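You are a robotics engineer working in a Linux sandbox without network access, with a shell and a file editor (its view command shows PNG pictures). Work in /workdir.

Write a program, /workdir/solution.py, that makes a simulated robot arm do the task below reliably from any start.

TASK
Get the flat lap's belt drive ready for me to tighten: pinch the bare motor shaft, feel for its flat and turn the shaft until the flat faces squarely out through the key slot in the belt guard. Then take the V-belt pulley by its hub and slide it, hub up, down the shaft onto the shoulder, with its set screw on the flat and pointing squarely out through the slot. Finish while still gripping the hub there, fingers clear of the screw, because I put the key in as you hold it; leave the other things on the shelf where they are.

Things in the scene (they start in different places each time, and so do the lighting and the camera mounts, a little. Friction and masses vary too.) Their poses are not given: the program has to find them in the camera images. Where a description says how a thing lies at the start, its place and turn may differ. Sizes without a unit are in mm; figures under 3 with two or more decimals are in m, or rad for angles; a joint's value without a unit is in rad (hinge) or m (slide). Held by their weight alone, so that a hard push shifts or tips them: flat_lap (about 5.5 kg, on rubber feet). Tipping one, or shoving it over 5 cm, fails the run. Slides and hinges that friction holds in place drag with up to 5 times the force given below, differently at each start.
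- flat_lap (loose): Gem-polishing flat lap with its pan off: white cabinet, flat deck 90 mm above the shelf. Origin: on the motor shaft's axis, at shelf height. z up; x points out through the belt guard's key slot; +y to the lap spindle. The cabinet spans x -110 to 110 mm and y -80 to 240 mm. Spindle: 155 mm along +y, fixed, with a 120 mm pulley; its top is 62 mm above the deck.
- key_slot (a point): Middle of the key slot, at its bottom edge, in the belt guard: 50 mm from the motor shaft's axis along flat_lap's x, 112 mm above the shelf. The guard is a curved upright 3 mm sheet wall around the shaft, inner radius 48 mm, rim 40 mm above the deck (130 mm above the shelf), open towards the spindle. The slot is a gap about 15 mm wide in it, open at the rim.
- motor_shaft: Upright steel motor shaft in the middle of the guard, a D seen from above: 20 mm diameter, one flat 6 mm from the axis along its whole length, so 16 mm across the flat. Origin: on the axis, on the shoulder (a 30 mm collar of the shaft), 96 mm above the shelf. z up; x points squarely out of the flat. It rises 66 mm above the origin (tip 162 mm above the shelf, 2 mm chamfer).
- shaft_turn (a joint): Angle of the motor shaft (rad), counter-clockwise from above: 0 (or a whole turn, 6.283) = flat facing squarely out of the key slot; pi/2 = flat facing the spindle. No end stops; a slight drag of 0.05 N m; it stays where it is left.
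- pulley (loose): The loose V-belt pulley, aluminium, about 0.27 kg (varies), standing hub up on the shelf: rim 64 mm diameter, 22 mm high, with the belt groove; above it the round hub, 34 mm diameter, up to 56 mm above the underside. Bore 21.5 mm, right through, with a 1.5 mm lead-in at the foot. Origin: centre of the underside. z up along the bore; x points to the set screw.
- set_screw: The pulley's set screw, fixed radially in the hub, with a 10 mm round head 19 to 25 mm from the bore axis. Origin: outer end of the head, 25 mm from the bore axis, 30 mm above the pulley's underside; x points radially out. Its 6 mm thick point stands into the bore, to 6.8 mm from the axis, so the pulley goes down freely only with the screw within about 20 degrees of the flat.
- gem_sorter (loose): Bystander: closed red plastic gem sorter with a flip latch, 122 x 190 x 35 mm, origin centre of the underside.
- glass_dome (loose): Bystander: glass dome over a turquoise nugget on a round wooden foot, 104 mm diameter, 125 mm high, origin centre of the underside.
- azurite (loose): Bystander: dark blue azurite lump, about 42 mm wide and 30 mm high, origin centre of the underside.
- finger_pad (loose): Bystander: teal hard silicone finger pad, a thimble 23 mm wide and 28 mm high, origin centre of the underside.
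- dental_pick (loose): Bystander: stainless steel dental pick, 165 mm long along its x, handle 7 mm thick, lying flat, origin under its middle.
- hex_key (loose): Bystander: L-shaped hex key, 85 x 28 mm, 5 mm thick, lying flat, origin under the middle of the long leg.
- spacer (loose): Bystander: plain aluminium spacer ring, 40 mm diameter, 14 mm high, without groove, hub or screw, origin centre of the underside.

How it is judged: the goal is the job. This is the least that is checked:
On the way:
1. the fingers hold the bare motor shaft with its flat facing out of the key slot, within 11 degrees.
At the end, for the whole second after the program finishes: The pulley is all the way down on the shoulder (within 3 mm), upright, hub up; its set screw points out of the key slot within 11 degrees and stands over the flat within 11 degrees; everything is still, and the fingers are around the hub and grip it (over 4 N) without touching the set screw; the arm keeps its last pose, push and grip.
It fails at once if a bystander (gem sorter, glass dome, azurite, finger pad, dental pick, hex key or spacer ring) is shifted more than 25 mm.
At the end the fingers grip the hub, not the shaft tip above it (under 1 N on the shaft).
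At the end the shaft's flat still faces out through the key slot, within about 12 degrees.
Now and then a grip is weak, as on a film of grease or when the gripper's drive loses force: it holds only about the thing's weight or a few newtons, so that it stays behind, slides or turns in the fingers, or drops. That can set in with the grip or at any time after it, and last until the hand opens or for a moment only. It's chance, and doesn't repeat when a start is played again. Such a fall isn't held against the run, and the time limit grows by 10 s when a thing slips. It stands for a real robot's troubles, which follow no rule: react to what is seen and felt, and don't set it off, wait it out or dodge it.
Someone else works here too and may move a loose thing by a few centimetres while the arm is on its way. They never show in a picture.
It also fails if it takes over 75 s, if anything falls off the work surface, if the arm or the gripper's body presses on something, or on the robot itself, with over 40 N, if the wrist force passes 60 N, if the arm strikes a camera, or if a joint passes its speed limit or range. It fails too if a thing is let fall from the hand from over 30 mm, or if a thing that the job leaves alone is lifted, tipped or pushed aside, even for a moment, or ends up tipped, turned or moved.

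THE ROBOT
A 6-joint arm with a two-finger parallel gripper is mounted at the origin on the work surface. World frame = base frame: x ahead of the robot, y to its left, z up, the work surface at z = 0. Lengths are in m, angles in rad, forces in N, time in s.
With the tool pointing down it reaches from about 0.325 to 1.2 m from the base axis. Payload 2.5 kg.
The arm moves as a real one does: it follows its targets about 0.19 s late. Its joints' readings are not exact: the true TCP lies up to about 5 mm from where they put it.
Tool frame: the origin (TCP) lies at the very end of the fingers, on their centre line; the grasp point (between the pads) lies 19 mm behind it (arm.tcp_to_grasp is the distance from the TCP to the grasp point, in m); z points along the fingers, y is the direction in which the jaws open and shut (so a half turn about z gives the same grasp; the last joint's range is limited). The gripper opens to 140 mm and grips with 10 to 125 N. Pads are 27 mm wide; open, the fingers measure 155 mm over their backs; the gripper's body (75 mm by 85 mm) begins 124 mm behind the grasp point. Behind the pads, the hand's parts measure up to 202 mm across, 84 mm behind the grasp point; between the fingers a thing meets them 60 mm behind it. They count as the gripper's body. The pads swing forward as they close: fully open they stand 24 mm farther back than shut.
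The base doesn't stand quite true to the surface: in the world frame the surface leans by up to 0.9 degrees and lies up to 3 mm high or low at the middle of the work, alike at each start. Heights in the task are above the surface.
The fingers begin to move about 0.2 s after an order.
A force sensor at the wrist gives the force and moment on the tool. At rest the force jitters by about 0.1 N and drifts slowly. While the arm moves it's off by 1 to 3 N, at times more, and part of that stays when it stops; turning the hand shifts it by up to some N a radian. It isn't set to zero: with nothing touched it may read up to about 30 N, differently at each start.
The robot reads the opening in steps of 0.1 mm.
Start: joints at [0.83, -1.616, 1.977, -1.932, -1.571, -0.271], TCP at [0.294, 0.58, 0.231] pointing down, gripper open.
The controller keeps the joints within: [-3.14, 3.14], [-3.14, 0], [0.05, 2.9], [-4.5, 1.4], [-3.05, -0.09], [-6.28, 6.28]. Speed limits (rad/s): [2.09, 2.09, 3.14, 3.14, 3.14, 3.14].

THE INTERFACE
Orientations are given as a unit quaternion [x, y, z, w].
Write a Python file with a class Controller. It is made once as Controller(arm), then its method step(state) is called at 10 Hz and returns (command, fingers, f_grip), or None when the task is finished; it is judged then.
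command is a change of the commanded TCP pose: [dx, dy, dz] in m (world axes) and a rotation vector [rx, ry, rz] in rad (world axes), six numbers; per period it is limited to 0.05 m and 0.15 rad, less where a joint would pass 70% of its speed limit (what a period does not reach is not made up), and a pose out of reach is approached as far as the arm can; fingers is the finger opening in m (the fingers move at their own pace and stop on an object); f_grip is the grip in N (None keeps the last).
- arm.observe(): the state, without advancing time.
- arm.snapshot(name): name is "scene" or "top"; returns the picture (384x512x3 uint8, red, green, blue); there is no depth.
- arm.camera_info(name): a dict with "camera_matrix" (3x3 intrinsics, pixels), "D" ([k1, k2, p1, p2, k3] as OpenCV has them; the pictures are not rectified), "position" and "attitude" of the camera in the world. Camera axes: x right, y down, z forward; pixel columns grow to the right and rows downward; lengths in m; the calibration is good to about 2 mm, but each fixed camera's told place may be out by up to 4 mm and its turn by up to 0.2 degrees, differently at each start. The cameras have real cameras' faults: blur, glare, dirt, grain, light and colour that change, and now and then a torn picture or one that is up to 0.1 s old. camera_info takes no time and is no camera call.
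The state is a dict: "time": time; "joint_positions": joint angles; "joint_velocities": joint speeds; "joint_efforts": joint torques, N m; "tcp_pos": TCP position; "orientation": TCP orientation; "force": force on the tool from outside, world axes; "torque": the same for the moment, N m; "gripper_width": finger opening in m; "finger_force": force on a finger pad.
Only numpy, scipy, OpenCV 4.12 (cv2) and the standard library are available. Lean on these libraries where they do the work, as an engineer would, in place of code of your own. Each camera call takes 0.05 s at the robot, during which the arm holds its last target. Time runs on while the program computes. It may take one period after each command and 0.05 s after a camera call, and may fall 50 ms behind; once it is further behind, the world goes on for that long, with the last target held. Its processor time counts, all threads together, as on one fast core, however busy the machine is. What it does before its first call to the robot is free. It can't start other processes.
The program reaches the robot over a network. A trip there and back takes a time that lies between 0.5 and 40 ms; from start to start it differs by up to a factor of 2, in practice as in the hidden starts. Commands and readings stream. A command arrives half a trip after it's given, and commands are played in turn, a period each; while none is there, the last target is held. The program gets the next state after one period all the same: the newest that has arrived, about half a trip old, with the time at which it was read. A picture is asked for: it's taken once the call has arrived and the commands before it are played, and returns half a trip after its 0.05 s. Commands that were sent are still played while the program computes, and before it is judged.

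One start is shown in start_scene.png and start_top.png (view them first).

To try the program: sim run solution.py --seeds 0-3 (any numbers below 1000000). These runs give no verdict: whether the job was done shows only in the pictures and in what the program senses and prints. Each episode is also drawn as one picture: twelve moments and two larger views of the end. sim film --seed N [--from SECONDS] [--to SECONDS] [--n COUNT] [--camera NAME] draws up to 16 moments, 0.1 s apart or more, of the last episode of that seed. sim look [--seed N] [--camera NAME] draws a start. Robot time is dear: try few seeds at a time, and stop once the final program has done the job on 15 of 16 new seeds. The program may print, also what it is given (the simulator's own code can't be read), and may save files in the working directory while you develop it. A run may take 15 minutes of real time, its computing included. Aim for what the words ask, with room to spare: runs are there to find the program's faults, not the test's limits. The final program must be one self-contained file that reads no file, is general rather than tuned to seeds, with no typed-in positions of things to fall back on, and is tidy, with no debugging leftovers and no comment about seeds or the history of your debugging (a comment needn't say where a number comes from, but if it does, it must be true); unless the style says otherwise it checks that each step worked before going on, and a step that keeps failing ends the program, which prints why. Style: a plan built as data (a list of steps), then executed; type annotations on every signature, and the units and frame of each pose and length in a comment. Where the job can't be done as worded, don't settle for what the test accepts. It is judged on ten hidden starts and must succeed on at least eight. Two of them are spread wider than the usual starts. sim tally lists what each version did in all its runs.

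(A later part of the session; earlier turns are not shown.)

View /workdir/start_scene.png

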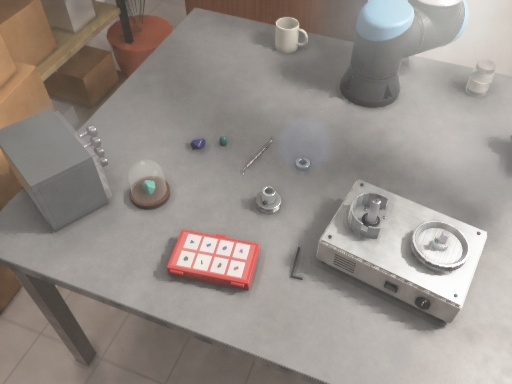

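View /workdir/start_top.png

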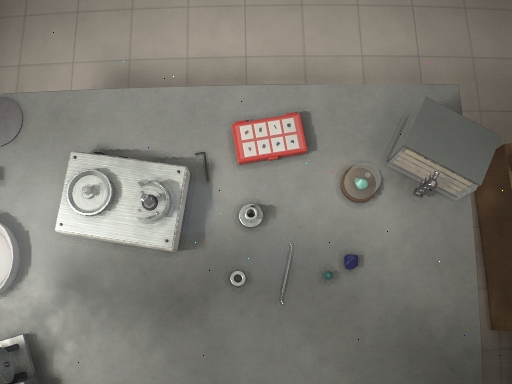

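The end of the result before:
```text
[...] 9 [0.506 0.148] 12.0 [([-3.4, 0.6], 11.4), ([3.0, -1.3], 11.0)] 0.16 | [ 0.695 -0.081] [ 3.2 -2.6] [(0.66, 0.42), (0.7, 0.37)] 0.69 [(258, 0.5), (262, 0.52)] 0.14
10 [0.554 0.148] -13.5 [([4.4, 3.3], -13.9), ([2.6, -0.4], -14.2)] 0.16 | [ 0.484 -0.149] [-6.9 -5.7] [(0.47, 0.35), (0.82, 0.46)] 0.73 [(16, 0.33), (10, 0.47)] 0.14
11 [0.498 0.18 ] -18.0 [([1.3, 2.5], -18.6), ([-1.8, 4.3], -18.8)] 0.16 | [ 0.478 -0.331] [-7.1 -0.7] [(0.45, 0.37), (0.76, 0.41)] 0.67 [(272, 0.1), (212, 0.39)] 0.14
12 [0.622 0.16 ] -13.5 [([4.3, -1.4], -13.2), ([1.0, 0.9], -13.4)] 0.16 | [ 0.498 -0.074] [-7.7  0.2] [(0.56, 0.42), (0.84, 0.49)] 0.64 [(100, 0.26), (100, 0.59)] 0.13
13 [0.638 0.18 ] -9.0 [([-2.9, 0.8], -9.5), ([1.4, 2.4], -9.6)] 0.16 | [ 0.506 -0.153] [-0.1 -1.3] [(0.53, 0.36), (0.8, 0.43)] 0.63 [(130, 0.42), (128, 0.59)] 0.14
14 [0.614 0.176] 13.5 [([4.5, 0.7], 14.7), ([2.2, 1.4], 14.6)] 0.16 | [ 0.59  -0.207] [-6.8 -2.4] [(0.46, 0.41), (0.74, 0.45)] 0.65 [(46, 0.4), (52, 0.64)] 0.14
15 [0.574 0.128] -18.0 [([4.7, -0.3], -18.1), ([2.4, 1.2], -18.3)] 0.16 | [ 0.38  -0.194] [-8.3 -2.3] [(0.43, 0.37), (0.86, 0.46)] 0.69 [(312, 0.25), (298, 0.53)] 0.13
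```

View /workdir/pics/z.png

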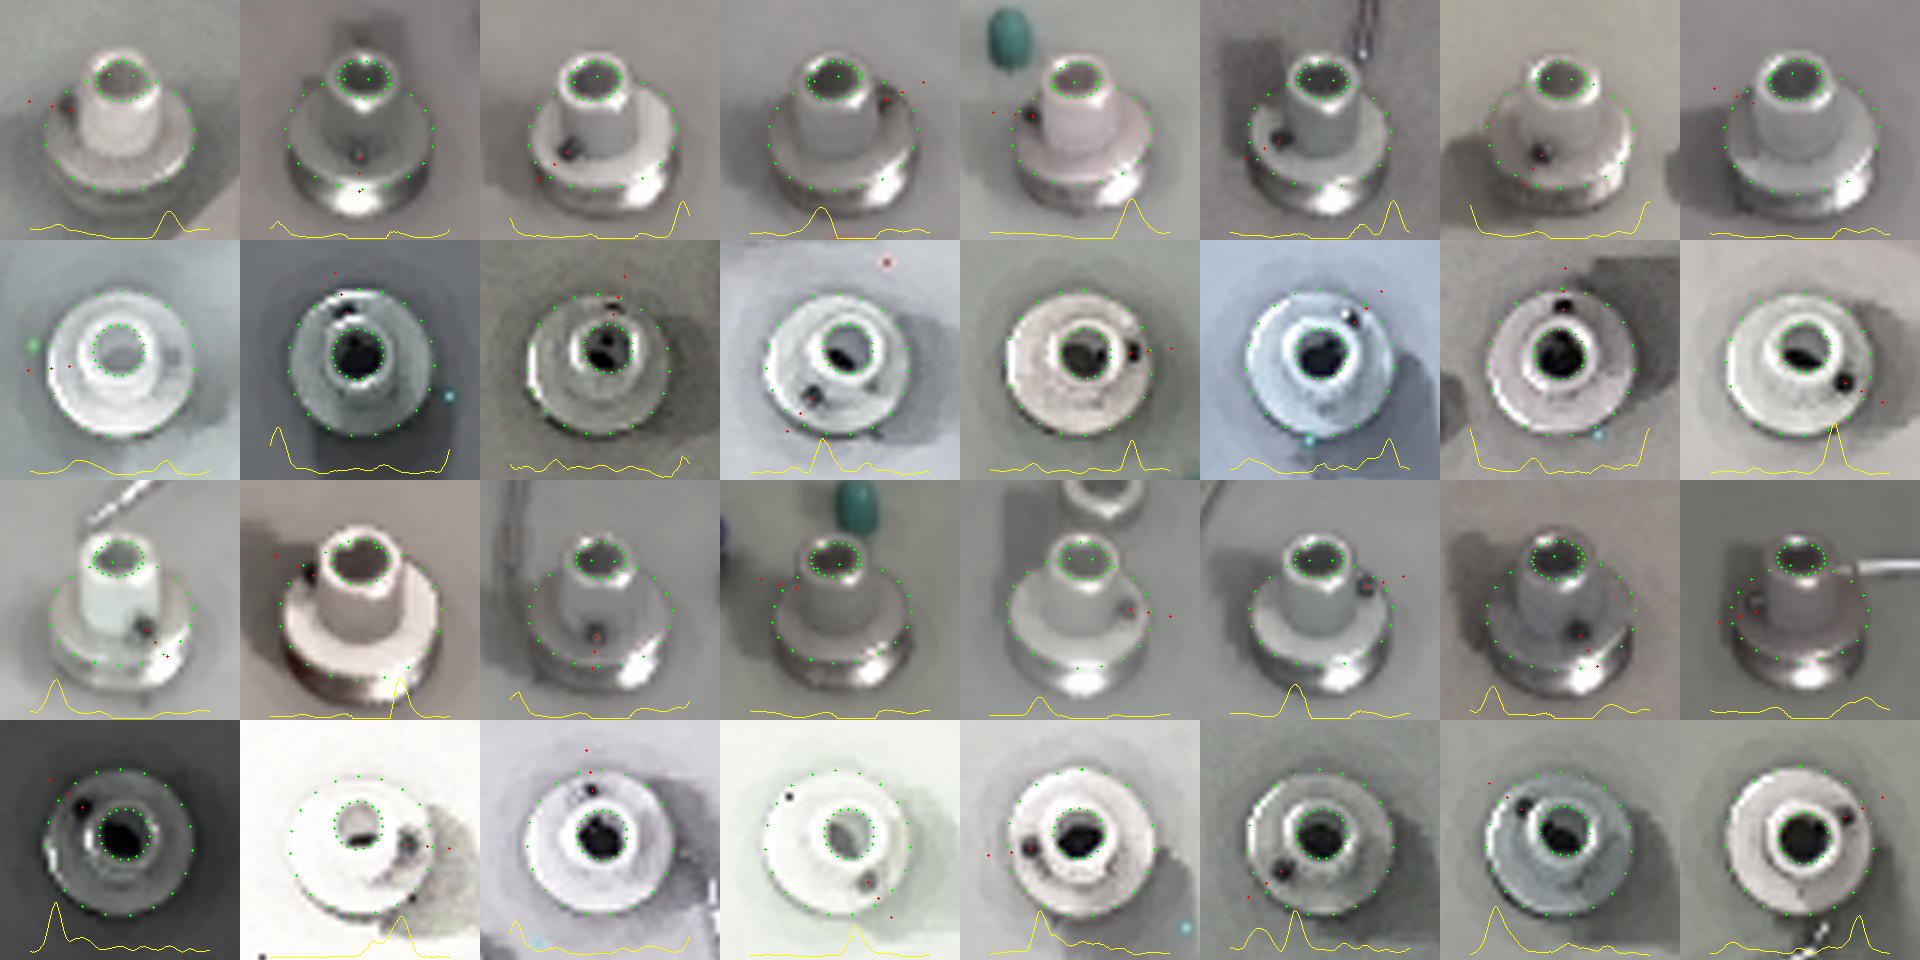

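```bash
cd /workdir; cat > dev/exp1_body.py <<'E'
import pickle
class Controller:
    def __init__(s,arm):
        s.arm=arm;s.st=arm.observe();s.pos=s.st['tcp_pos'].copy();s.yaw=Rotation.from_quat(s.st['orientation']).as_euler('xyz')[2];s.w=.14;s.g=10;s.log=[];s.tag='';s.gen=s.run()
    def step(s,st):
        s.st=st
        return next(s.gen,None)
    def send(s,d=(0,0,0),dy=0):
        s.log.append((s.tag,dict(s.st),s.pos.copy(),s.yaw,s.w));s.pos=s.pos+d;s.yaw+=dy
        yield (np.array([*d,0,0,dy]),s.w,s.g)
    def wait(s,n):
        for _ in range(n): yield from s.send()
    def move(s,p,yaw=None,v=.3):
        d=np.array(p)-s.pos;dy=0 if yaw is None else yaw-s.yaw
        n=int(np.ceil(max(np.linalg.norm(d)/v,abs(dy)/1.2)*15.7))+1
        for f in np.diff((1-np.cos(np.linspace(0,np.pi,n+1)))/2): yield from s.send(d*f,dy*f)
    def run(s):
        V=[View([s.arm.snapshot(n) for _ in range(3)],s.arm.camera_info(n)) for n in('scene','top')]
        g=search_lap(V,0);F=[fit_lap(v,g,0) for v in V];c=(F[0].xy+F[1].xy)/2;yaw=F[0].yaw;print(F)
        s.w=0;s.tag='go'
        yield from s.move([*c,.18],yaw);yield from s.wait(6)
        s.tag='touch';f0=s.st['force'].copy()
        while s.st['force'][2]-f0[2]<3 and s.pos[2]>.15: yield from s.send((0,0,-.001))
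        yield from s.wait(5)
        s.tag='up';yield from s.move([*c,.175]);s.w=.045;yield from s.wait(8)
        s.tag='down';yield from s.move([*c,.138],v=.08);yield from s.wait(4)
        for k in range(3):
            s.tag='pinch';f0=s.st['force'].copy();s.w=0;s.g=10;u=np.array([*unit(s.yaw+np.pi/2),0])
            yield from s.wait(12)
            s.tag='adm'
            for i in range(14):
                yield from s.send(u*np.clip((s.st['force']-f0)@u*4e-5,-.0006,.0006))
            if k==0:
                s.tag='shift';yield from s.send(u*.0005);yield from s.wait(5);yield from s.send(-u*.001);yield from s.wait(5);yield from s.send(u*.0005);yield from s.wait(4)
            s.tag='hard';s.g=40;yield from s.wait(6)
            s.tag='open';s.w=.04;yield from s.wait(5)
            if k<2: s.tag='turn';yield from s.move(s.pos,s.yaw+np.pi/3);yield from s.wait(4)
        pickle.dump(s.log,open('/workdir/data/log.pkl','wb'))
E
cat dev/vision.py dev/exp1_body.py > dev/exp1.py; sim run dev/exp1.py --seeds 5
cat > dev/pl.py <<'E'
import pickle,numpy as np,sys
np.set_printoptions(suppress=True,linewidth=200,precision=2,floatmode='fixed')
L=pickle.load(open('data/log.pkl','rb'));last=None
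for tag,st,p,yaw,w in L:
    if tag!=last and tag in('touch','pinch'): f0=st['force'];t0=st['torque'];p0=p
    last=tag
    if tag=='go': 
        print(tag,round(st['time'],2),(st['tcp_pos']-p)*1e3,st['force'],st['gripper_width']);continue
    Rz=np.array([[np.cos(yaw),np.sin(yaw),0],[-np.sin(yaw),np.cos(yaw),0],[0,0,1]])
    print(tag,round(st['time'],2),'cmd',Rz@(p-p0)*1e3,'act',Rz@(st['tcp_pos']-p0)*1e3,'F',Rz@(st['force']-f0),'T',Rz@(st['torque']-t0),'w %.1f ff %.1f'%(st['gripper_width']*1e3,st['finger_force']))
E
python3 dev/pl.py
```

```text
seed 5: ran (27.25 s, 0.21 s of it while the program computed)
  peaks (forces smoothed over 0.04 s; joint_speed as a share of its limit): {'wrist_N': 54.64, 'joint_speed': 0.34}
  printed:
    [Pose(xy=array([0.5733837 , 0.09961681]), yaw=-0.14607695516702168), Pose(xy=array([0.57334568, 0.1008981 ]), yaw=-0.15285624423857258)]
seed 5 drawn, picture: /workdir/pics/film_19_5.png
1 run
go 0.0 [0.00 0.00 0.00] [ 1.50 -8.21 -1.64] 0.139992
go 0.64 [-0.66  1.18  0.13] [ 1.51 -8.29 -1.71] 0.139992
go 0.74 [-2.51  4.33  0.47] [ 1.26 -8.26 -1.73] 0.139992
go 0.84 [-4.91  8.47  0.91] [ 1.25 -7.77 -2.21] 0.119814
go 0.94 [-7.49 12.91  1.38] [ 1.29 -7.67 -1.99] 0.094734
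go 1.04 [-10.04  17.35   1.87] [ 0.99 -7.37 -1.33] 0.06976800000000001
go 1.14 [-12.50  21.66   2.34] [ 0.87 -7.38 -0.30] 0.044802
go 1.24 [-14.82  25.77   2.79] [ 0.13 -7.55 -1.48] 0.019722
go 1.34 [-17.04  29.57   3.13] [ 1.01 -7.35 -2.24] 0.000342
go 1.44 [-18.96  33.17   3.60] [ 2.34 -8.29 -1.50] 0.0
go 1.54 [-20.73  36.38   3.97] [ 2.57 -8.37 -2.34] 0.0
go 1.64 [-22.29  39.23   4.28] [ 2.55 -6.68 -2.21] 0.0
go 1.74 [-23.62  41.68   4.54] [ 1.61 -7.95 -0.53] 0.0
go 1.84 [-24.71  43.70   4.76] [ 2.90 -7.88 -2.16] 0.0
go 1.94 [-25.55  45.29   4.92] [ 2.58 -7.72 -1.78] 0.0
go 2.04 [-26.14  46.42   5.02] [ 3.95 -8.40 -0.24] 0.0
go 2.14 [-26.44  47.08   5.11] [ 1.81 -7.68 -1.57] 0.0
go 2.24 [-26.53  47.25   5.08] [ 2.19 -7.64 -1.52] 0.0
go 2.34 [-26.33  46.95   5.02] [ 2.30 -8.20 -1.46] 0.0
go 2.44 [-25.87  46.16   4.93] [ 3.00 -9.77 -1.29] 0.0
go 2.54 [-25.16  44.89   4.78] [ 4.34 -8.81 -1.71] 0.0
go 2.64 [-24.18  43.15   4.59] [ 4.28 -7.80 -0.92] 0.0
go 2.74 [-22.97  40.95   4.36] [ 4.49 -8.08 -1.54] 0.0
go 2.84 [-21.52  38.33   4.08] [ 4.21 -9.77 -1.88] 0.0
go 2.94 [-19.85  35.30   3.73] [ 5.47 -9.83 -2.13] 0.0
go 3.04 [-17.97  31.90   3.40] [ 4.70 -9.43 -2.17] 0.0
go 3.14 [-15.91  28.17   3.01] [  3.95 -10.74  -1.44] 0.0
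go 3.24 [-13.67  24.16   2.58] [ 4.79 -9.50 -0.49] 0.0
go 3.34 [-11.28  19.89   2.14] [ 4.08 -9.24 -1.31] 0.0
go 3.44 [-8.77 15.42  1.67] [ 3.91 -9.80 -1.61] 0.0
go 3.54 [-6.16 10.81  1.15] [ 4.89 -9.97 -1.93] 0.0
go 3.64 [-3.47  6.09  0.64] [ 4.56 -9.42 -2.21] 0.0
go 3.74 [-1.44  2.52  0.25] [ 5.05 -9.83 -2.05] 0.0
go 3.84 [-0.51  0.89  0.08] [ 4.36 -9.94 -1.88] 0.0
go 3.94 [-0.17  0.30  0.02] [ 4.33 -9.51 -1.49] 0.0
go 4.04 [-0.06  0.10  0.00] [ 4.48 -9.60 -1.17] 0.0
go 4.14 [-0.02  0.03 -0.00] [ 4.31 -9.54 -1.60] 0.0
touch 4.24 cmd [0.00 0.00 0.00] act [-0.00  0.01  0.00] F [0.00 0.00 0.00] T [0.00 0.00 0.00] w 0.0 ff 0.0
touch 4.34 cmd [ 0.00  0.00 -1.00] act [ 0.00  0.00 -0.02] F [0.04 0.06 0.29] T [ 0.01 -0.00 -0.00] w 0.0 ff 0.0
touch 4.44 cmd [ 0.00  0.00 -2.00] act [ 0.02  0.00 -0.40] F [0.17 0.15 0.20] T [ 0.02  0.00 -0.01] w 0.0 ff 0.0
touch 4.54 cmd [ 0.00  0.00 -3.00] act [ 0.02 -0.00 -1.17] F [0.01 0.05 0.06] T [ 0.01 -0.00 -0.01] w 0.0 ff 0.0
touch 4.64 cmd [ 0.00  0.00 -4.00] act [ 0.01 -0.00 -2.09] F [ 0.46  0.13 -0.04] T [ 0.01 -0.02  0.00] w 0.0 ff 0.0
touch 4.74 cmd [ 0.00  0.00 -5.00] act [ 0.00  0.00 -3.07] F [0.50 0.39 0.26] T [ 0.01 -0.03 -0.01] w 0.0 ff 0.0
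touch 4.84 cmd [ 0.00  0.00 -6.00] act [ 0.00  0.00 -4.06] F [ 0.06  0.27 -0.07] T [ 0.01 -0.03 -0.01] w 0.0 ff 0.0
touch 4.94 cmd [ 0.00  0.00 -7.00] act [ 0.00 -0.00 -5.06] F [-0.03  0.31 -0.07] T [ 0.01 -0.01 -0.01] w 0.0 ff 0.0
touch 5.04 cmd [ 0.00  0.00 -8.00] act [ 0.00 -0.00 -6.06] F [ 0.44  0.80 -0.18] T [ 0.03 -0.01 -0.02] w 0.0 ff 0.0
touch 5.14 cmd [ 0.00  0.00 -9.00] act [ 0.00 -0.00 -7.06] F [0.48 0.54 0.16] T [ 0.04 -0.01 -0.02] w 0.0 ff 0.0
touch 5.24 cmd [  0.00   0.00 -10.00] act [ 0.00 -0.00 -8.06] F [0.14 0.15 0.39] T [ 0.04 -0.01 -0.02] w 0.0 ff 0.0
touch 5.34 cmd [  0.00   0.00 -11.00] act [ 0.00 -0.00 -9.06] F [ 0.44  0.50 -0.41] T [ 0.02 -0.02 -0.02] w 0.0 ff 0.0
touch 5.44 cmd [  0.00   0.00 -12.00] act [  0.00  -0.00 -10.05] F [ 0.37  0.29 -0.51] T [ 0.02 -0.04 -0.02] w 0.0 ff 0.0
touch 5.54 cmd [  0.00   0.00 -13.00] act [ -0.00  -0.00 -11.06] F [ 0.70 -0.00 -0.37] T [-0.00 -0.05 -0.01] w 0.0 ff 0.0
touch 5.64 cmd [  0.00   0.00 -14.00] act [  0.00  -0.00 -12.05] F [ 0.31 -0.18 -0.41] T [-0.01 -0.05 -0.02] w 0.0 ff 0.0
touch 5.74 cmd [  0.00   0.00 -15.00] act [  0.00   0.00 -13.06] F [ 0.59  0.11 -0.22] T [-0.01 -0.04 -0.01] w 0.0 ff 0.0
touch 5.84 cmd [  0.00   0.00 -16.00] act [  0.00  -0.00 -14.06] F [ 0.39 -0.22  0.13] T [-0.01 -0.02 -0.01] w 0.0 ff 0.0
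touch 5.94 cmd [  0.00   0.00 -17.00] act [  0.00  -0.00 -15.06] F [ 0.07  0.20 -0.23] T [ 0.01 -0.02 -0.02] w 0.0 ff 0.0
touch 6.04 cmd [  0.00   0.00 -18.00] act [  0.00  -0.00 -16.06] F [ 0.82  0.10 -0.18] T [ 0.03 -0.03 -0.02] w 0.0 ff 0.0
touch 6.14 cmd [  0.00   0.00 -19.00] act [  0.00  -0.00 -17.05] F [ 0.44  0.40 -0.23] T [ 0.02 -0.04 -0.01] w 0.0 ff 0.0
touch 6.24 cmd [  0.00   0.00 -20.00] act [  0.00  -0.00 -18.05] F [ 0.17  0.16 -0.22] T [ 0.02 -0.02 -0.01] w 0.0 ff 0.0
touch 6.34 cmd [  0.00   0.00 -21.00] act [  0.00  -0.00 -19.06] F [ 0.33  0.10 -0.20] T [ 0.02 -0.02 -0.02] w 0.0 ff 0.0
touch 6.44 cmd [  0.00   0.00 -22.00] act [  0.00  -0.00 -20.06] F [ 0.39  0.57 -0.31] T [ 0.04 -0.01 -0.02] w 0.0 ff 0.0
touch 6.54 cmd [  0.00   0.00 -23.00] act [  0.27  -0.02 -20.48] F [-10.57  -0.69  21.16] T [-0.44  3.93 -0.05] w 0.0 ff 10.7
touch 6.64 cmd [  0.00   0.00 -23.00] act [  0.53  -0.02 -20.72] F [-19.93  -1.92  37.06] T [-0.87  7.22 -0.06] w 0.0 ff 18.6
touch 6.74 cmd [  0.00   0.00 -23.00] act [  0.66  -0.02 -20.83] F [-24.40  -2.76  44.04] T [-1.09  8.80 -0.07] w 0.0 ff 22.1
touch 6.84 cmd [  0.00   0.00 -23.00] act [  0.71  -0.02 -20.86] F [-25.82  -3.11  46.29] T [-1.16  9.37 -0.07] w 0.0 ff 23.2
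touch 6.94 cmd [  0.00   0.00 -23.00] act [  0.72  -0.02 -20.86] F [-26.45  -2.95  47.04] T [-1.20  9.57 -0.08] w 0.0 ff 23.6
up 7.04 cmd [  0.00   0.00 -23.00] act [  0.73  -0.02 -20.87] F [-26.64  -2.87  47.23] T [-1.21  9.61 -0.08] w 0.0 ff 23.7
up 7.14 cmd [ -0.00  -0.00 -14.00] act [  0.63  -0.02 -20.75] F [-22.82  -2.60  38.28] T [-1.04  8.23 -0.07] w 0.0 ff 19.3
up 7.24 cmd [-0.00 -0.00 -5.00] act [ -0.01   0.02 -18.83] F [ 0.15 -0.01 -1.10] T [-0.00 -0.00 -0.00] w 0.0 ff 0.0
up 7.34 cmd [-0.00 -0.00 -5.00] act [ -0.03   0.00 -12.62] F [-0.38  0.12  0.46] T [ 0.00 -0.02 -0.01] w 0.0 ff 0.0
up 7.44 cmd [-0.00 -0.00 -5.00] act [ 0.19  0.01 -7.74] F [ 0.14 -0.05  0.39] T [ 0.01 -0.01 -0.01] w 0.0 ff 0.0
up 7.54 cmd [-0.00 -0.00 -5.00] act [ 0.12  0.01 -5.90] F [-0.04  0.29 -0.12] T [ 0.01 -0.02 -0.01] w 20.3 ff 0.0
up 7.64 cmd [-0.00 -0.00 -5.00] act [ 0.07  0.00 -5.29] F [ 0.30  0.39 -0.54] T [ 0.02 -0.03 -0.01] w 43.8 ff 0.0
up 7.74 cmd [-0.00 -0.00 -5.00] act [ 0.02 -0.00 -5.09] F [ 0.01  0.34 -0.62] T [ 0.01 -0.03 -0.01] w 45.0 ff 0.0
up 7.84 cmd [-0.00 -0.00 -5.00] act [ 0.01  0.00 -5.03] F [ 0.12  0.14 -0.61] T [ 0.00 -0.03 -0.01] w 45.0 ff 0.0
up 7.94 cmd [-0.00 -0.00 -5.00] act [ 0.00 -0.00 -5.01] F [ 0.16  0.25 -0.54] T [ 0.01 -0.03 -0.02] w 45.0 ff 0.0
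down 8.04 cmd [-0.00 -0.00 -5.00] act [ 0.00 -0.00 -5.00] F [ 0.09  0.19 -0.43] T [-0.01 -0.02 -0.01] w 45.0 ff 0.0
down 8.14 cmd [-0.00 -0.00 -6.12] act [ 0.01  0.00 -5.02] F [ 0.21  0.16 -0.70] T [ 0.02 -0.03 -0.01] w 45.0 ff 0.0
down 8.24 cmd [-0.00 -0.00 -9.33] act [ 0.04  0.00 -5.48] F [ 0.12  0.24 -0.52] T [ 0.01 -0.02 -0.01] w 45.0 ff 0.0
down 8.34 cmd [ -0.00  -0.00 -14.25] act [ 0.08  0.00 -7.16] F [0.15 0.52 0.02] T [ 0.02 -0.02 -0.01] w 45.0 ff 0.0
down 8.44 cmd [ -0.00  -0.00 -20.29] act [  0.10   0.00 -10.48] F [ 0.33  0.40 -0.07] T [ 0.02 -0.03 -0.02] w 45.0 ff 0.0
down 8.54 cmd [ -0.00  -0.00 -26.71] act [  0.10   0.00 -15.26] F [0.37 0.98 0.13] T [ 0.04 -0.00 -0.02] w 45.0 ff 0.0
down 8.64 cmd [ -0.00  -0.00 -32.75] act [  0.08   0.00 -20.99] F [ 0.47  0.73 -0.02] T [ 0.02 -0.02 -0.01] w 45.0 ff 0.0
down 8.74 cmd [ -0.00  -0.00 -37.67] act [  0.05  -0.00 -27.02] F [ 1.04  0.23 -0.20] T [ 0.02 -0.01 -0.01] w 45.0 ff 0.0
down 8.84 cmd [ -0.00  -0.00 -40.88] act [  0.01  -0.00 -32.61] F [ 0.37  0.40 -0.04] T [ 0.02 -0.01 -0.01] w 45.0 ff 0.0
down 8.94 cmd [ -0.00  -0.00 -42.00] act [ -0.04  -0.01 -37.11] F [ 0.23  0.41 -0.02] T [ 0.01 -0.01 -0.01] w 45.0 ff 0.0
down 9.04 cmd [ -0.00  -0.00 -42.00] act [ -0.07  -0.01 -39.98] F [-0.07  0.45 -0.34] T [ 0.03 -0.00 -0.01] w 45.0 ff 0.0
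down 9.14 cmd [ -0.00  -0.00 -42.00] act [ -0.07  -0.01 -41.31] F [0.31 0.43 0.09] T [ 0.04 -0.03 -0.02] w 45.0 ff 0.0
down 9.24 cmd [ -0.00  -0.00 -42.00] act [ -0.03  -0.00 -41.78] F [0.31 0.45 0.35] T [ 0.04 -0.02 -0.02] w 45.0 ff 0.0
pinch 9.34 cmd [0.00 0.00 0.00] act [-0.01 -0.00  0.08] F [0.00 0.00 0.00] T [0.00 0.00 0.00] w 45.0 ff 0.0
pinch 9.44 cmd [0.00 0.00 0.00] act [-0.00 -0.00  0.02] F [-0.03 -0.03  0.09] T [-0.00  0.00 -0.01] w 45.0 ff 0.0
pinch 9.54 cmd [0.00 0.00 0.00] act [-0.00 -0.00  0.01] F [-0.08 -0.19  0.10] T [-0.00  0.01 -0.01] w 45.0 ff 0.0
pinch 9.64 cmd [0.00 0.00 0.00] act [ 0.00 -0.00  0.00] F [ 0.01 -0.12  0.08] T [-0.00 -0.01 -0.00] w 24.7 ff 0.0
pinch 9.74 cmd [0.00 0.00 0.00] act [ 0.11 -1.27  0.14] F [ -3.23 -19.25   4.84] T [-6.66  1.17 -0.08] w 18.6 ff 9.6
pinch 9.84 cmd [0.00 0.00 0.00] act [ 0.11 -1.32  0.14] F [ -3.51 -18.23   4.70] T [-6.39  1.17 -0.08] w 18.5 ff 9.6
pinch 9.94 cmd [0.00 0.00 0.00] act [ 0.11 -1.33  0.13] F [ -3.36 -18.25   4.64] T [-6.37  1.17 -0.08] w 18.5 ff 9.6
pinch 10.04 cmd [0.00 0.00 0.00] act [ 0.11 -1.32  0.14] F [ -3.47 -18.13   4.76] T [-6.36  1.17 -0.08] w 18.5 ff 9.6
pinch 10.14 cmd [0.00 0.00 0.00] act [ 0.11 -1.33  0.14] F [ -3.33 -18.19   4.58] T [-6.37  1.17 -0.08] w 18.5 ff 9.6
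pinch 10.24 cmd [0.00 0.00 0.00] act [ 0.11 -1.33  0.14] F [ -3.50 -18.13   4.73] T [-6.37  1.17 -0.08] w 18.5 ff 9.6
pinch 10.34 cmd [0.00 0.00 0.00] act [ 0.11 -1.33  0.14] F [ -3.29 -18.19   4.80] T [-6.37  1.16 -0.08] w 18.5 ff 9.6
pinch 10.44 cmd [0.00 0.00 0.00] act [ 0.11 -1.33  0.14] F [ -3.32 -18.14   4.76] T [-6.36  1.16 -0.07] w 18.5 ff 9.6
adm 10.54 cmd [0.00 0.00 0.00] act [ 0.11 -1.33  0.14] F [ -3.36 -18.06   4.85] T [-6.37  1.16 -0.08] w 18.5 ff 9.6
adm 10.64 cmd [ 0.00 -0.60  0.00] act [ 0.11 -1.34  0.14] F [ -3.45 -17.92   4.59] T [-6.30  1.16 -0.07] w 18.5 ff 9.6
adm 10.74 cmd [ 0.00 -1.20  0.00] act [ 0.11 -1.47  0.14] F [ -3.13 -15.56   4.37] T [-5.47  1.07 -0.08] w 18.4 ff 9.6
adm 10.84 cmd [ 0.00 -1.80  0.00] act [ 0.10 -1.67  0.13] F [ -2.77 -11.54   4.01] T [-4.02  0.95 -0.06] w 18.4 ff 9.6
adm 10.94 cmd [ 0.00 -2.26  0.00] act [ 0.09 -1.89  0.13] F [-2.22 -7.16  3.32] T [-2.41  0.77 -0.07] w 18.2 ff 9.6
adm 11.04 cmd [ 0.00 -2.55  0.00] act [ 0.08 -2.09  0.13] F [-1.77 -2.63  3.22] T [-0.91  0.61 -0.06] w 18.2 ff 9.6
adm 11.14 cmd [ 0.00 -2.65  0.00] act [ 0.07 -2.24  0.13] F [-1.23  0.59  2.41] T [ 0.20  0.46 -0.06] w 18.2 ff 9.7
adm 11.24 cmd [-0.00 -2.63  0.00] act [ 0.07 -2.33  0.13] F [-0.88  2.41  2.00] T [ 0.85  0.37 -0.06] w 18.2 ff 9.7
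adm 11.34 cmd [-0.00 -2.53  0.00] act [ 0.06 -2.36  0.13] F [-0.86  2.89  1.99] T [ 1.08  0.34 -0.07] w 18.2 ff 9.7
adm 11.44 cmd [ 0.00 -2.42  0.00] act [ 0.06 -2.34  0.13] F [-0.81  2.79  2.02] T [ 1.01  0.33 -0.07] w 18.2 ff 9.7
adm 11.54 cmd [-0.00 -2.31  0.00] act [ 0.04 -2.26  0.13] F [-1.18  2.29  2.16] T [ 0.89  0.40 -0.07] w 18.2 ff 9.7
adm 11.64 cmd [-0.00 -2.21  0.00] act [ 0.05 -2.22  0.13] F [-1.34  1.85  2.54] T [ 0.68  0.47 -0.07] w 18.2 ff 9.8
adm 11.74 cmd [-0.00 -2.14  0.00] act [ 0.05 -2.18  0.12] F [-1.38  1.05  2.36] T [ 0.40  0.52 -0.07] w 18.2 ff 9.8
adm 11.84 cmd [-0.00 -2.10  0.00] act [ 0.05 -2.15  0.13] F [-1.43  0.35  2.66] T [ 0.15  0.55 -0.07] w 18.2 ff 9.9
shift 11.94 cmd [-0.00 -2.08  0.00] act [ 0.05 -2.13  0.13] F [-1.69 -0.19  2.61] T [-0.03  0.57 -0.07] w 18.2 ff 9.9
shift 12.04 cmd [-0.00 -1.58  0.00] act [ 0.05 -2.11  0.12] F [-1.78 -0.62  2.66] T [-0.19  0.58 -0.07] w 18.2 ff 10.0
shift 12.14 cmd [-0.00 -1.58  0.00] act [ 0.06 -2.01  0.13] F [-2.04 -2.75  3.08] T [-0.92  0.65 -0.07] w 18.2 ff 10.2
shift 12.24 cmd [-0.00 -1.58  0.00] act [ 0.06 -1.95  0.13] F [-2.10 -4.18  3.26] T [-1.41  0.72 -0.08] w 18.2 ff 10.3
shift 12.34 cmd [-0.00 -1.58  0.00] act [ 0.06 -1.93  0.13] F [-2.11 -4.69  3.12] T [-1.58  0.74 -0.06] w 18.2 ff 10.3
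shift 12.44 cmd [-0.00 -1.58  0.00] act [ 0.07 -1.93  0.13] F [-2.18 -4.77  3.25] T [-1.64  0.76 -0.07] w 18.2 ff 10.4
shift 12.54 cmd [-0.00 -1.58  0.00] act [ 0.07 -1.92  0.13] F [-2.12 -4.87  3.07] T [-1.65  0.76 -0.07] w 18.2 ff 10.4
shift 12.64 cmd [-0.00 -2.58  0.00] act [ 0.07 -1.97  0.13] F [-2.18 -4.55  3.08] T [-1.55  0.74 -0.07] w 18.2 ff 10.3
shift 12.74 cmd [-0.00 -2.58  0.00] act [ 0.08 -2.17  0.13] F [-1.65 -0.88  2.52] T [-0.33  0.54 -0.06] w 18.2 ff 10.0
shift 12.84 cmd [-0.00 -2.58  0.00] act [ 0.07 -2.29  0.13] F [-1.52  1.54  2.11] T [ 0.57  0.43 -0.06] w 18.1 ff 9.8
shift 12.94 cmd [-0.00 -2.58  0.00] act [ 0.06 -2.33  0.13] F [-1.20  2.40  2.03] T [ 0.90  0.38 -0.06] w 18.1 ff 9.8
shift 13.04 cmd [-0.00 -2.58  0.00] act [ 0.06 -2.35  0.13] F [-1.25  2.82  1.96] T [ 1.00  0.35 -0.07] w 18.1 ff 9.8
shift 13.14 cmd [-0.00 -2.58  0.00] act [ 0.06 -2.35  0.13] F [-0.92  2.73  2.06] T [ 1.04  0.35 -0.06] w 18.1 ff 9.8
shift 13.24 cmd [-0.00 -2.08  0.00] act [ 0.06 -2.33  0.13] F [-1.22  2.68  1.98] T [ 0.99  0.36 -0.07] w 18.1 ff 9.8
shift 13.34 cmd [-0.00 -2.08  0.00] act [ 0.05 -2.20  0.13] F [-1.43  1.18  2.44] T [ 0.47  0.49 -0.06] w 18.1 ff 9.9
shift 13.44 cmd [-0.00 -2.08  0.00] act [ 0.05 -2.14  0.13] F [-1.64 -0.18  2.53] T [ 0.05  0.55 -0.07] w 18.1 ff 10.0
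shift 13.54 cmd [-0.00 -2.08  0.00] act [ 0.05 -2.12  0.13] F [-1.86 -0.49  2.51] T [-0.12  0.57 -0.06] w 18.1 ff 10.0
hard 13.64 cmd [-0.00 -2.08  0.00] act [ 0.05 -2.11  0.13] F [-1.85 -0.73  2.57] T [-0.17  0.59 -0.06] w 18.1 ff 10.0
hard 13.74 cmd [-0.00 -2.08  0.00] act [ 0.11 -2.16  0.27] F [-4.01 -1.84  6.24] T [-0.47  1.38 -0.20] w 16.1 ff 42.1
hard 13.84 cmd [-0.00 -2.08  0.00] act [ 0.10 -2.16  0.27] F [-3.84 -1.85  6.14] T [-0.48  1.35 -0.19] w 16.1 ff 42.1
hard 13.94 cmd [-0.00 -2.08  0.00] act [ 0.10 -2.16  0.27] F [-4.06 -1.78  6.07] T [-0.46  1.36 -0.19] w 16.1 ff 42.1
hard 14.04 cmd [-0.00 -2.08  0.00] act [ 0.10 -2.16  0.27] F [-4.00 -1.87  6.12] T [-0.47  1.36 -0.20] w 16.1 ff 42.1
hard 14.14 cmd [-0.00 -2.08  0.00] act [ 0.10 -2.16  0.27] F [-4.08 -1.77  6.11] T [-0.47  1.36 -0.19] w 16.1 ff 42.1
open 14.24 cmd [-0.00 -2.08  0.00] act [ 0.10 -2.16  0.27] F [-4.04 -1.77  6.22] T [-0.47  1.36 -0.19] w 16.1 ff 42.1
open 14.34 cmd [-0.00 -2.08  0.00] act [ 0.10 -2.16  0.27] F [-3.97 -1.68  6.06] T [-0.47  1.36 -0.19] w 16.1 ff 42.1
open 14.44 cmd [-0.00 -2.08  0.00] act [ 0.10 -2.16  0.27] F [-4.02 -1.82  5.99] T [-0.48  1.36 -0.19] w 16.1 ff 42.1
open 14.54 cmd [-0.00 -2.08  0.00] act [-0.01 -2.09  0.03] F [-0.05 -0.49 -0.25] T [-0.03 -0.00  0.02] w 36.4 ff 0.0
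open 14.64 cmd [-0.00 -2.08  0.00] act [ 0.00 -2.09  0.01] F [-0.03 -0.44 -0.54] T [-0.04 -0.02  0.01] w 40.0 ff 0.0
turn 14.74 cmd [-0.00 -2.08  0.00] act [ 0.00 -2.08  0.00] F [-0.10 -0.29 -0.63] T [-0.04 -0.01  0.02] w 40.0 ff 0.0
turn 14.84 cmd [-0.02 -2.08  0.00] act [-0.02 -2.08 -0.00] F [-0.10 -0.38 -0.47] T [-0.04 -0.00  0.01] w 40.0 ff 0.0
turn 14.94 cmd [-0.09 -2.08  0.00] act [-0.09 -2.08  0.00] F [-0.46 -0.40 -0.62] T [-0.04  0.01  0.02] w 40.0 ff 0.0
turn 15.04 cmd [-0.21 -2.07  0.00] act [-0.21 -2.08 -0.00] F [-0.38  0.43 -0.24] T [-0.02  0.02  0.03] w 40.0 ff 0.0
turn 15.14 cmd [-0.36 -2.05  0.00] act [-0.36 -2.06  0.00] F [-0.46  0.06 -0.74] T [-0.04  0.02  0.04] w 40.0 ff 0.0
turn 15.24 cmd [-0.54 -2.01  0.00] act [-0.54 -2.02 -0.00] F [-1.22  0.22 -0.13] T [0.00 0.03 0.07] w 40.0 ff 0.0
turn 15.34 cmd [-0.74 -1.95  0.00] act [-0.74 -1.95 -0.00] F [ 0.22  0.44 -1.64] T [-0.01 -0.01  0.08] w 40.0 ff 0.0
turn 15.44 cmd [-0.94 -1.86  0.00] act [-0.94 -1.86 -0.00] F [-0.67  0.70 -0.86] T [0.02 0.01 0.12] w 40.0 ff 0.0
turn 15.54 cmd [-1.14 -1.75  0.00] act [-1.14 -1.75 -0.00] F [-1.01  1.32 -1.09] T [0.03 0.02 0.16] w 40.0 ff 0.0
turn 15.64 cmd [-1.32 -1.61  0.00] act [-1.32 -1.62  0.00] F [-1.07  0.71 -0.72] T [0.05 0.01 0.19] w 40.0 ff 0.0
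turn 15.74 cmd [-1.47 -1.47  0.00] act [-1.47 -1.48 -0.00] F [-0.88  1.61 -1.08] T [0.07 0.03 0.23] w 40.0 ff 0.0
turn 15.84 cmd [-1.60 -1.34  0.00] act [-1.60 -1.34 -0.00] F [-0.86  0.88 -0.80] T [ 0.10 -0.01  0.25] w 40.0 ff 0.0
turn 15.94 cmd [-1.69 -1.22  0.00] act [-1.69 -1.22 -0.00] F [-1.17  2.21 -0.73] T [0.12 0.01 0.29] w 40.0 ff 0.0
turn 16.04 cmd [-1.76 -1.12  0.00] act [-1.76 -1.12  0.00] F [-0.72  2.40 -0.58] T [ 0.11 -0.01  0.31] w 40.0 ff 0.0
turn 16.14 cmd [-1.79 -1.06  0.00] act [-1.79 -1.06  0.00] F [-1.18  2.21 -0.31] T [0.12 0.02 0.34] w 40.0 ff 0.0
turn 16.24 cmd [-1.81 -1.04  0.00] act [-1.81 -1.05  0.00] F [-0.90  1.82 -1.19] T [ 0.09 -0.02  0.34] w 40.0 ff 0.0
turn 16.34 cmd [-1.81 -1.04  0.00] act [-1.80 -1.04 -0.00] F [-1.15  2.23 -0.43] T [ 0.11 -0.01  0.34] w 40.0 ff 0.0
turn 16.44 cmd [-1.81 -1.04  0.00] act [-1.81 -1.04 -0.00] F [-1.02  2.18 -0.69] T [0.12 0.00 0.34] w 40.0 ff 0.0
turn 16.54 cmd [-1.81 -1.04  0.00] act [-1.80 -1.04 -0.00] F [-0.96  1.96 -0.48] T [0.11 0.01 0.35] w 40.0 ff 0.0
pinch 16.64 cmd [0.00 0.00 0.00] act [ 0.00 -0.00  0.00] F [0.00 0.00 0.00] T [0.00 0.00 0.00] w 40.0 ff 0.0
pinch 16.74 cmd [0.00 0.00 0.00] act [ 0.00 -0.00  0.00] F [ 0.06  0.05 -0.23] T [ 0.01  0.00 -0.00] w 40.0 ff 0.0
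pinch 16.84 cmd [0.00 0.00 0.00] act [ 0.00 -0.00  0.00] F [-0.09  0.09 -0.14] T [0.01 0.01 0.00] w 40.0 ff 0.0
pinch 16.94 cmd [0.00 0.00 0.00] act [ 0.01 -0.35  0.15] F [ -1.14 -19.51  -5.29] T [-6.68  0.38 -0.04] w 21.2 ff 9.5
pinch 17.04 cmd [0.00 0.00 0.00] act [-0.03 -0.74  0.34] F [-1.80 -7.27 -1.58] T [-2.50  0.51 -0.03] w 19.0 ff 12.9
pinch 17.14 cmd [0.00 0.00 0.00] act [-0.04 -0.74  0.35] F [-1.64 -7.46 -1.68] T [-2.53  0.49 -0.02] w 19.0 ff 12.9
pinch 17.24 cmd [0.00 0.00 0.00] act [-0.04 -0.74  0.35] F [-1.67 -7.29 -1.88] T [-2.53  0.48 -0.03] w 19.0 ff 12.9
pinch 17.34 cmd [0.00 0.00 0.00] act [-0.04 -0.74  0.34] F [-1.57 -7.31 -1.69] T [-2.52  0.48 -0.02] w 19.0 ff 12.9
pinch 17.44 cmd [0.00 0.00 0.00] act [-0.03 -0.74  0.35] F [-1.69 -7.28 -1.66] T [-2.52  0.47 -0.03] w 19.0 ff 12.9
pinch 17.54 cmd [0.00 0.00 0.00] act [-0.04 -0.74  0.34] F [-1.60 -7.34 -1.85] T [-2.52  0.47 -0.02] w 19.0 ff 12.9
pinch 17.64 cmd [0.00 0.00 0.00] act [-0.04 -0.74  0.35] F [-1.66 -7.24 -1.68] T [-2.51  0.47 -0.04] w 19.0 ff 12.9
pinch 17.74 cmd [0.00 0.00 0.00] act [-0.03 -0.74  0.35] F [-1.70 -7.35 -1.96] T [-2.52  0.48 -0.02] w 19.0 ff 12.9
adm 17.84 cmd [0.00 0.00 0.00] act [-0.04 -0.74  0.34] F [-1.53 -7.37 -1.75] T [-2.52  0.47 -0.02] w 19.0 ff 12.9
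adm 17.94 cmd [ 0.00 -0.29  0.00] act [-0.04 -0.75  0.35] F [-1.74 -7.20 -1.79] T [-2.48  0.49 -0.03] w 19.0 ff 12.9
adm 18.04 cmd [ 0.00 -0.58  0.00] act [-0.07 -0.85  0.33] F [-2.01 -6.20 -0.62] T [-2.07  0.64 -0.03] w 19.0 ff 13.0
adm 18.14 cmd [ 0.00 -0.83  0.00] act [-0.07 -0.94  0.31] F [-2.72 -4.06  1.24] T [-1.33  0.85 -0.02] w 19.0 ff 13.1
adm 18.24 cmd [ 0.00 -0.99  0.00] act [-0.06 -1.05  0.30] F [-3.28 -1.46  3.12] T [-0.51  1.01 -0.02] w 19.0 ff 13.2
adm 18.34 cmd [ 0.00 -1.05  0.00] act [-0.06 -1.13  0.28] F [-3.63  0.31  4.64] T [ 0.18  1.13 -0.03] w 19.0 ff 13.3
adm 18.44 cmd [ 0.00 -1.04  0.00] act [-0.05 -1.18  0.27] F [-3.76  1.52  5.57] T [ 0.57  1.19 -0.02] w 19.0 ff 13.4
adm 18.54 cmd [ 0.00 -0.98  0.00] act [-0.05 -1.19  0.27] F [-3.88  1.85  5.77] T [ 0.71  1.24 -0.03] w 19.0 ff 13.4
adm 18.64 cmd [ 0.00 -0.90  0.00] act [-0.05 -1.18  0.27] F [-3.76  1.69  5.78] T [ 0.66  1.23 -0.02] w 19.0 ff 13.4
adm 18.74 cmd [-0.00 -0.84  0.00] act [-0.04 -1.14  0.27] F [-3.72  1.36  5.37] T [ 0.51  1.16 -0.02] w 19.0 ff 13.4
adm 18.84 cmd [ 0.00 -0.78  0.00] act [-0.02 -1.11  0.28] F [-3.42  0.78  4.87] T [ 0.35  1.08 -0.03] w 19.0 ff 13.3
adm 18.94 cmd [-0.00 -0.75  0.00] act [-0.01 -1.07  0.28] F [-3.01  0.37  4.46] T [ 0.22  0.97 -0.01] w 19.0 ff 13.3
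adm 19.04 cmd [-0.00 -0.74  0.00] act [-0.02 -1.06  0.28] F [-2.97  0.08  4.16] T [ 0.10  0.94 -0.03] w 19.0 ff 13.3
adm 19.14 cmd [ 0.00 -0.73  0.00] act [-0.02 -1.04  0.28] F [-2.94 -0.18  4.00] T [ 0.01  0.90 -0.02] w 19.0 ff 13.3
hard 19.24 cmd [-0.00 -0.74  0.00] act [-0.02 -1.04  0.29] F [-2.73 -0.22  3.84] T [-0.03  0.89 -0.03] w 19.0 ff 13.3
hard 19.34 cmd [-0.00 -0.74  0.00] act [ 0.00 -1.08  0.42] F [-4.33  1.12  7.18] T [ 0.53  1.33 -0.02] w 17.2 ff 42.7
hard 19.44 cmd [-0.00 -0.74  0.00] act [-0.00 -1.08  0.42] F [-4.08  1.19  7.20] T [ 0.52  1.32 -0.02] w 17.2 ff 42.7
hard 19.54 cmd [-0.00 -0.74  0.00] act [-0.00 -1.08  0.42] F [-4.08  1.11  7.24] T [ 0.52  1.32 -0.03] w 17.2 ff 42.7
hard 19.64 cmd [-0.00 -0.74  0.00] act [ 0.00 -1.08  0.42] F [-4.13  1.14  7.29] T [ 0.52  1.32 -0.02] w 17.2 ff 42.7
hard 19.74 cmd [-0.00 -0.74  0.00] act [-0.00 -1.08  0.42] F [-4.01  1.20  7.28] T [ 0.52  1.32 -0.02] w 17.2 ff 42.7
open 19.84 cmd [-0.00 -0.74  0.00] act [-0.00 -1.08  0.42] F [-4.20  1.17  7.22] T [ 0.52  1.32 -0.03] w 17.2 ff 42.7
open 19.94 cmd [-0.00 -0.74  0.00] act [ 0.00 -1.08  0.42] F [-4.11  1.04  7.28] T [ 0.52  1.32 -0.03] w 17.2 ff 42.7
open 20.04 cmd [-0.00 -0.74  0.00] act [ 0.00 -1.08  0.42] F [-4.10  1.08  7.22] T [ 0.51  1.31 -0.02] w 17.2 ff 42.7
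open 20.14 cmd [-0.00 -0.74  0.00] act [-0.01 -0.77  0.06] F [-0.37  0.33 -0.29] T [ 0.04  0.02 -0.01] w 37.4 ff 0.0
open 20.24 cmd [-0.00 -0.74  0.00] act [-0.00 -0.74  0.01] F [-0.31  0.48 -0.32] T [ 0.04  0.02 -0.01] w 40.0 ff 0.0
turn 20.34 cmd [-0.00 -0.74  0.00] act [-0.00 -0.74  0.00] F [-0.13  0.27 -0.20] T [ 0.03  0.02 -0.00] w 40.0 ff 0.0
turn 20.44 cmd [-0.01 -0.74  0.00] act [-0.01 -0.74 -0.00] F [-0.22  0.34 -0.25] T [ 0.03  0.02 -0.01] w 40.0 ff 0.0
turn 20.54 cmd [-0.03 -0.74  0.00] act [-0.03 -0.74 -0.00] F [-0.08  0.14 -0.03] T [ 0.01  0.01 -0.00] w 40.0 ff 0.0
turn 20.64 cmd [-0.07 -0.74  0.00] act [-0.07 -0.74 -0.00] F [-0.73  0.15 -0.47] T [0.02 0.03 0.01] w 40.0 ff 0.0
turn 20.74 cmd [-0.13 -0.73  0.00] act [-0.13 -0.73 -0.00] F [-1.03 -0.05 -0.53] T [ 0.03  0.04 -0.00] w 40.0 ff 0.0
turn 20.84 cmd [-0.19 -0.71  0.00] act [-0.19 -0.72  0.00] F [-0.30  0.33 -0.36] T [0.05 0.03 0.01] w 40.0 ff 0.0
turn 20.94 cmd [-0.26 -0.69  0.00] act [-0.26 -0.70  0.00] F [-0.47  0.17  0.50] T [0.05 0.01 0.01] w 40.0 ff 0.0
turn 21.04 cmd [-0.33 -0.66  0.00] act [-0.34 -0.66 -0.00] F [-0.80  1.00  0.64] T [ 0.05 -0.01  0.02] w 40.0 ff 0.0
turn 21.14 cmd [-0.40 -0.62  0.00] act [-0.41 -0.62 -0.00] F [-0.89  0.63  0.52] T [0.07 0.02 0.03] w 40.0 ff 0.0
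turn 21.24 cmd [-0.47 -0.57  0.00] act [-0.47 -0.57  0.00] F [-0.11  0.18  0.74] T [0.10 0.00 0.01] w 40.0 ff 0.0
turn 21.34 cmd [-0.52 -0.52  0.00] act [-0.52 -0.52 -0.00] F [0.35 0.71 1.37] T [ 0.13 -0.02 -0.01] w 40.0 ff 0.0
turn 21.44 cmd [-0.57 -0.48  0.00] act [-0.57 -0.47 -0.00] F [-1.03  1.55 -0.82] T [ 0.11 -0.02 -0.01] w 40.0 ff 0.0
turn 21.54 cmd [-0.60 -0.43  0.00] act [-0.60 -0.43 -0.00] F [-0.37  2.71 -0.45] T [ 0.13 -0.04 -0.03] w 40.0 ff 0.0
turn 21.64 cmd [-0.62 -0.40  0.00] act [-0.62 -0.40 -0.00] F [-0.34  3.00  0.16] T [ 0.15 -0.02 -0.05] w 40.0 ff 0.0
turn 21.74 cmd [-0.64 -0.38  0.00] act [-0.64 -0.38 -0.00] F [-0.66  2.77 -0.43] T [ 0.16 -0.05 -0.08] w 40.0 ff 0.0
turn 21.84 cmd [-0.64 -0.37  0.00] act [-0.65 -0.37 -0.00] F [-0.53  2.21 -0.16] T [ 0.16 -0.04 -0.09] w 40.0 ff 0.0
turn 21.94 cmd [-0.64 -0.37  0.00] act [-0.64 -0.37 -0.00] F [-0.76  2.53 -0.20] T [ 0.17 -0.04 -0.10] w 40.0 ff 0.0
turn 22.04 cmd [-0.64 -0.37  0.00] act [-0.64 -0.37 -0.00] F [-0.87  2.69 -0.19] T [ 0.17 -0.03 -0.10] w 40.0 ff 0.0
turn 22.14 cmd [-0.64 -0.37  0.00] act [-0.64 -0.37 -0.00] F [-0.41  2.78 -0.28] T [ 0.17 -0.03 -0.11] w 40.0 ff 0.0
pinch 22.24 cmd [0.00 0.00 0.00] act [-0.00 -0.00 -0.00] F [0.00 0.00 0.00] T [0.00 0.00 0.00] w 40.0 ff 0.0
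pinch 22.34 cmd [0.00 0.00 0.00] act [ 0.00 -0.00 -0.00] F [0.11 0.32 0.02] T [-0.01  0.01  0.00] w 40.0 ff 0.0
pinch 22.44 cmd [0.00 0.00 0.00] act [-0.00 -0.00 -0.00] F [0.02 0.04 0.30] T [-0.01  0.01  0.01] w 40.0 ff 0.0
pinch 22.54 cmd [0.00 0.00 0.00] act [ 0.00 -0.02  0.00] F [ -0.14 -10.81   0.43] T [-4.17 -0.03  0.04] w 19.8 ff 6.2
pinch 22.64 cmd [0.00 0.00 0.00] act [-0.00 -0.59  0.25] F [ 0.50 -7.87 -3.67] T [-2.88 -0.19  0.07] w 17.9 ff 11.7
pinch 22.74 cmd [0.00 0.00 0.00] act [-0.00 -0.59  0.25] F [ 0.52 -7.91 -3.62] T [-2.86 -0.18  0.06] w 17.9 ff 11.7
pinch 22.84 cmd [0.00 0.00 0.00] act [-0.00 -0.58  0.25] F [ 0.56 -8.01 -3.47] T [-2.86 -0.19  0.06] w 17.9 ff 11.7
pinch 22.94 cmd [0.00 0.00 0.00] act [-0.00 -0.59  0.25] F [ 0.44 -7.88 -3.88] T [-2.85 -0.18  0.06] w 17.9 ff 11.7
pinch 23.04 cmd [0.00 0.00 0.00] act [-0.00 -0.59  0.25] F [ 0.53 -8.07 -3.61] T [-2.86 -0.17  0.06] w 17.9 ff 11.7
pinch 23.14 cmd [0.00 0.00 0.00] act [-0.00 -0.59  0.25] F [ 0.50 -7.95 -3.71] T [-2.85 -0.18  0.07] w 17.9 ff 11.7
pinch 23.24 cmd [0.00 0.00 0.00] act [-0.00 -0.58  0.25] F [ 0.51 -7.89 -3.54] T [-2.86 -0.18  0.06] w 17.9 ff 11.7
pinch 23.34 cmd [0.00 0.00 0.00] act [-0.00 -0.59  0.25] F [ 0.61 -7.94 -3.51] T [-2.86 -0.17  0.07] w 17.9 ff 11.7
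adm 23.44 cmd [0.00 0.00 0.00] act [-0.00 -0.59  0.25] F [ 0.40 -7.98 -3.57] T [-2.86 -0.18  0.06] w 17.9 ff 11.7
adm 23.54 cmd [-0.00 -0.32  0.00] act [-0.00 -0.59  0.25] F [ 0.47 -7.78 -3.64] T [-2.81 -0.17  0.06] w 17.9 ff 11.7
adm 23.64 cmd [-0.00 -0.63  0.00] act [-0.01 -0.66  0.24] F [ 0.35 -6.11 -2.24] T [-2.21 -0.20  0.05] w 17.9 ff 11.8
adm 23.74 cmd [-0.00 -0.87  0.00] act [-0.01 -0.77  0.21] F [ 0.64 -3.11 -0.14] T [-1.21 -0.23  0.05] w 17.9 ff 12.1
adm 23.84 cmd [-0.00 -1.00  0.00] act [-0.02 -0.88  0.19] F [ 0.57 -0.29  2.06] T [-0.23 -0.27  0.06] w 17.9 ff 12.3
adm 23.94 cmd [-0.00 -1.01  0.00] act [-0.03 -0.96  0.18] F [0.59 1.73 3.68] T [ 0.49 -0.31  0.06] w 17.9 ff 12.6
adm 24.04 cmd [-0.00 -0.94  0.00] act [-0.03 -1.00  0.17] F [0.79 2.49 4.46] T [ 0.84 -0.32  0.05] w 17.9 ff 12.7
adm 24.14 cmd [-0.00 -0.84  0.00] act [-0.03 -1.00  0.17] F [0.68 2.65 4.32] T [ 0.83 -0.32  0.05] w 17.9 ff 12.7
adm 24.24 cmd [-0.00 -0.74  0.00] act [-0.05 -0.97  0.17] F [0.39 2.00 3.77] T [ 0.60 -0.27  0.05] w 17.9 ff 12.6
adm 24.34 cmd [-0.00 -0.66  0.00] act [-0.07 -0.93  0.18] F [0.35 1.00 3.00] T [ 0.28 -0.15  0.06] w 17.9 ff 12.5
adm 24.44 cmd [-0.00 -0.62  0.00] act [-0.08 -0.89  0.19] F [-0.12  0.23  2.00] T [-0.04 -0.03  0.05] w 17.9 ff 12.4
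adm 24.54 cmd [-0.00 -0.61  0.00] act [-0.08 -0.86  0.20] F [-0.14 -0.56  1.63] T [-0.27 -0.02  0.05] w 17.9 ff 12.3
adm 24.64 cmd [ 0.00 -0.63  0.00] act [-0.07 -0.85  0.19] F [-0.21 -0.65  1.26] T [-0.39 -0.01  0.06] w 17.9 ff 12.3
adm 24.74 cmd [ 0.00 -0.65  0.00] act [-0.08 -0.85  0.20] F [-0.18 -0.92  1.26] T [-0.39 -0.01  0.06] w 17.9 ff 12.3
hard 24.84 cmd [-0.00 -0.69  0.00] act [-0.07 -0.86  0.20] F [-0.25 -0.58  1.47] T [-0.34 -0.03  0.06] w 17.9 ff 12.3
hard 24.94 cmd [-0.00 -0.69  0.00] act [-0.09 -0.88  0.33] F [0.60 2.13 5.61] T [ 0.65 -0.33  0.16] w 16.0 ff 42.1
hard 25.04 cmd [-0.00 -0.69  0.00] act [-0.09 -0.88  0.33] F [0.78 2.50 5.62] T [ 0.69 -0.35  0.17] w 16.0 ff 42.1
hard 25.14 cmd [-0.00 -0.69  0.00] act [-0.09 -0.88  0.33] F [0.80 2.39 5.63] T [ 0.70 -0.37  0.17] w 16.0 ff 42.1
hard 25.24 cmd [-0.00 -0.69  0.00] act [-0.08 -0.89  0.33] F [0.80 2.43 5.52] T [ 0.71 -0.38  0.17] w 16.0 ff 42.1
hard 25.34 cmd [-0.00 -0.69  0.00] act [-0.08 -0.89  0.33] F [0.85 2.44 5.61] T [ 0.71 -0.38  0.17] w 16.0 ff 42.1
open 25.44 cmd [-0.00 -0.69  0.00] act [-0.08 -0.89  0.33] F [0.86 2.39 5.62] T [ 0.71 -0.37  0.17] w 16.0 ff 42.1
open 25.54 cmd [-0.00 -0.69  0.00] act [-0.09 -0.89  0.33] F [0.89 2.52 5.83] T [ 0.71 -0.37  0.16] w 16.0 ff 42.1
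open 25.64 cmd [-0.00 -0.69  0.00] act [-0.08 -0.88  0.33] F [0.75 2.32 5.77] T [ 0.71 -0.38  0.18] w 16.0 ff 42.1
open 25.74 cmd [-0.00 -0.69  0.00] act [ 0.00 -0.70  0.03] F [-0.10  0.45  0.11] T [0.01 0.01 0.00] w 36.3 ff 0.0
open 25.84 cmd [-0.00 -0.69  0.00] act [ 0.00 -0.69  0.01] F [-0.24  0.10  0.02] T [-0.00  0.02  0.01] w 40.0 ff 0.0
```

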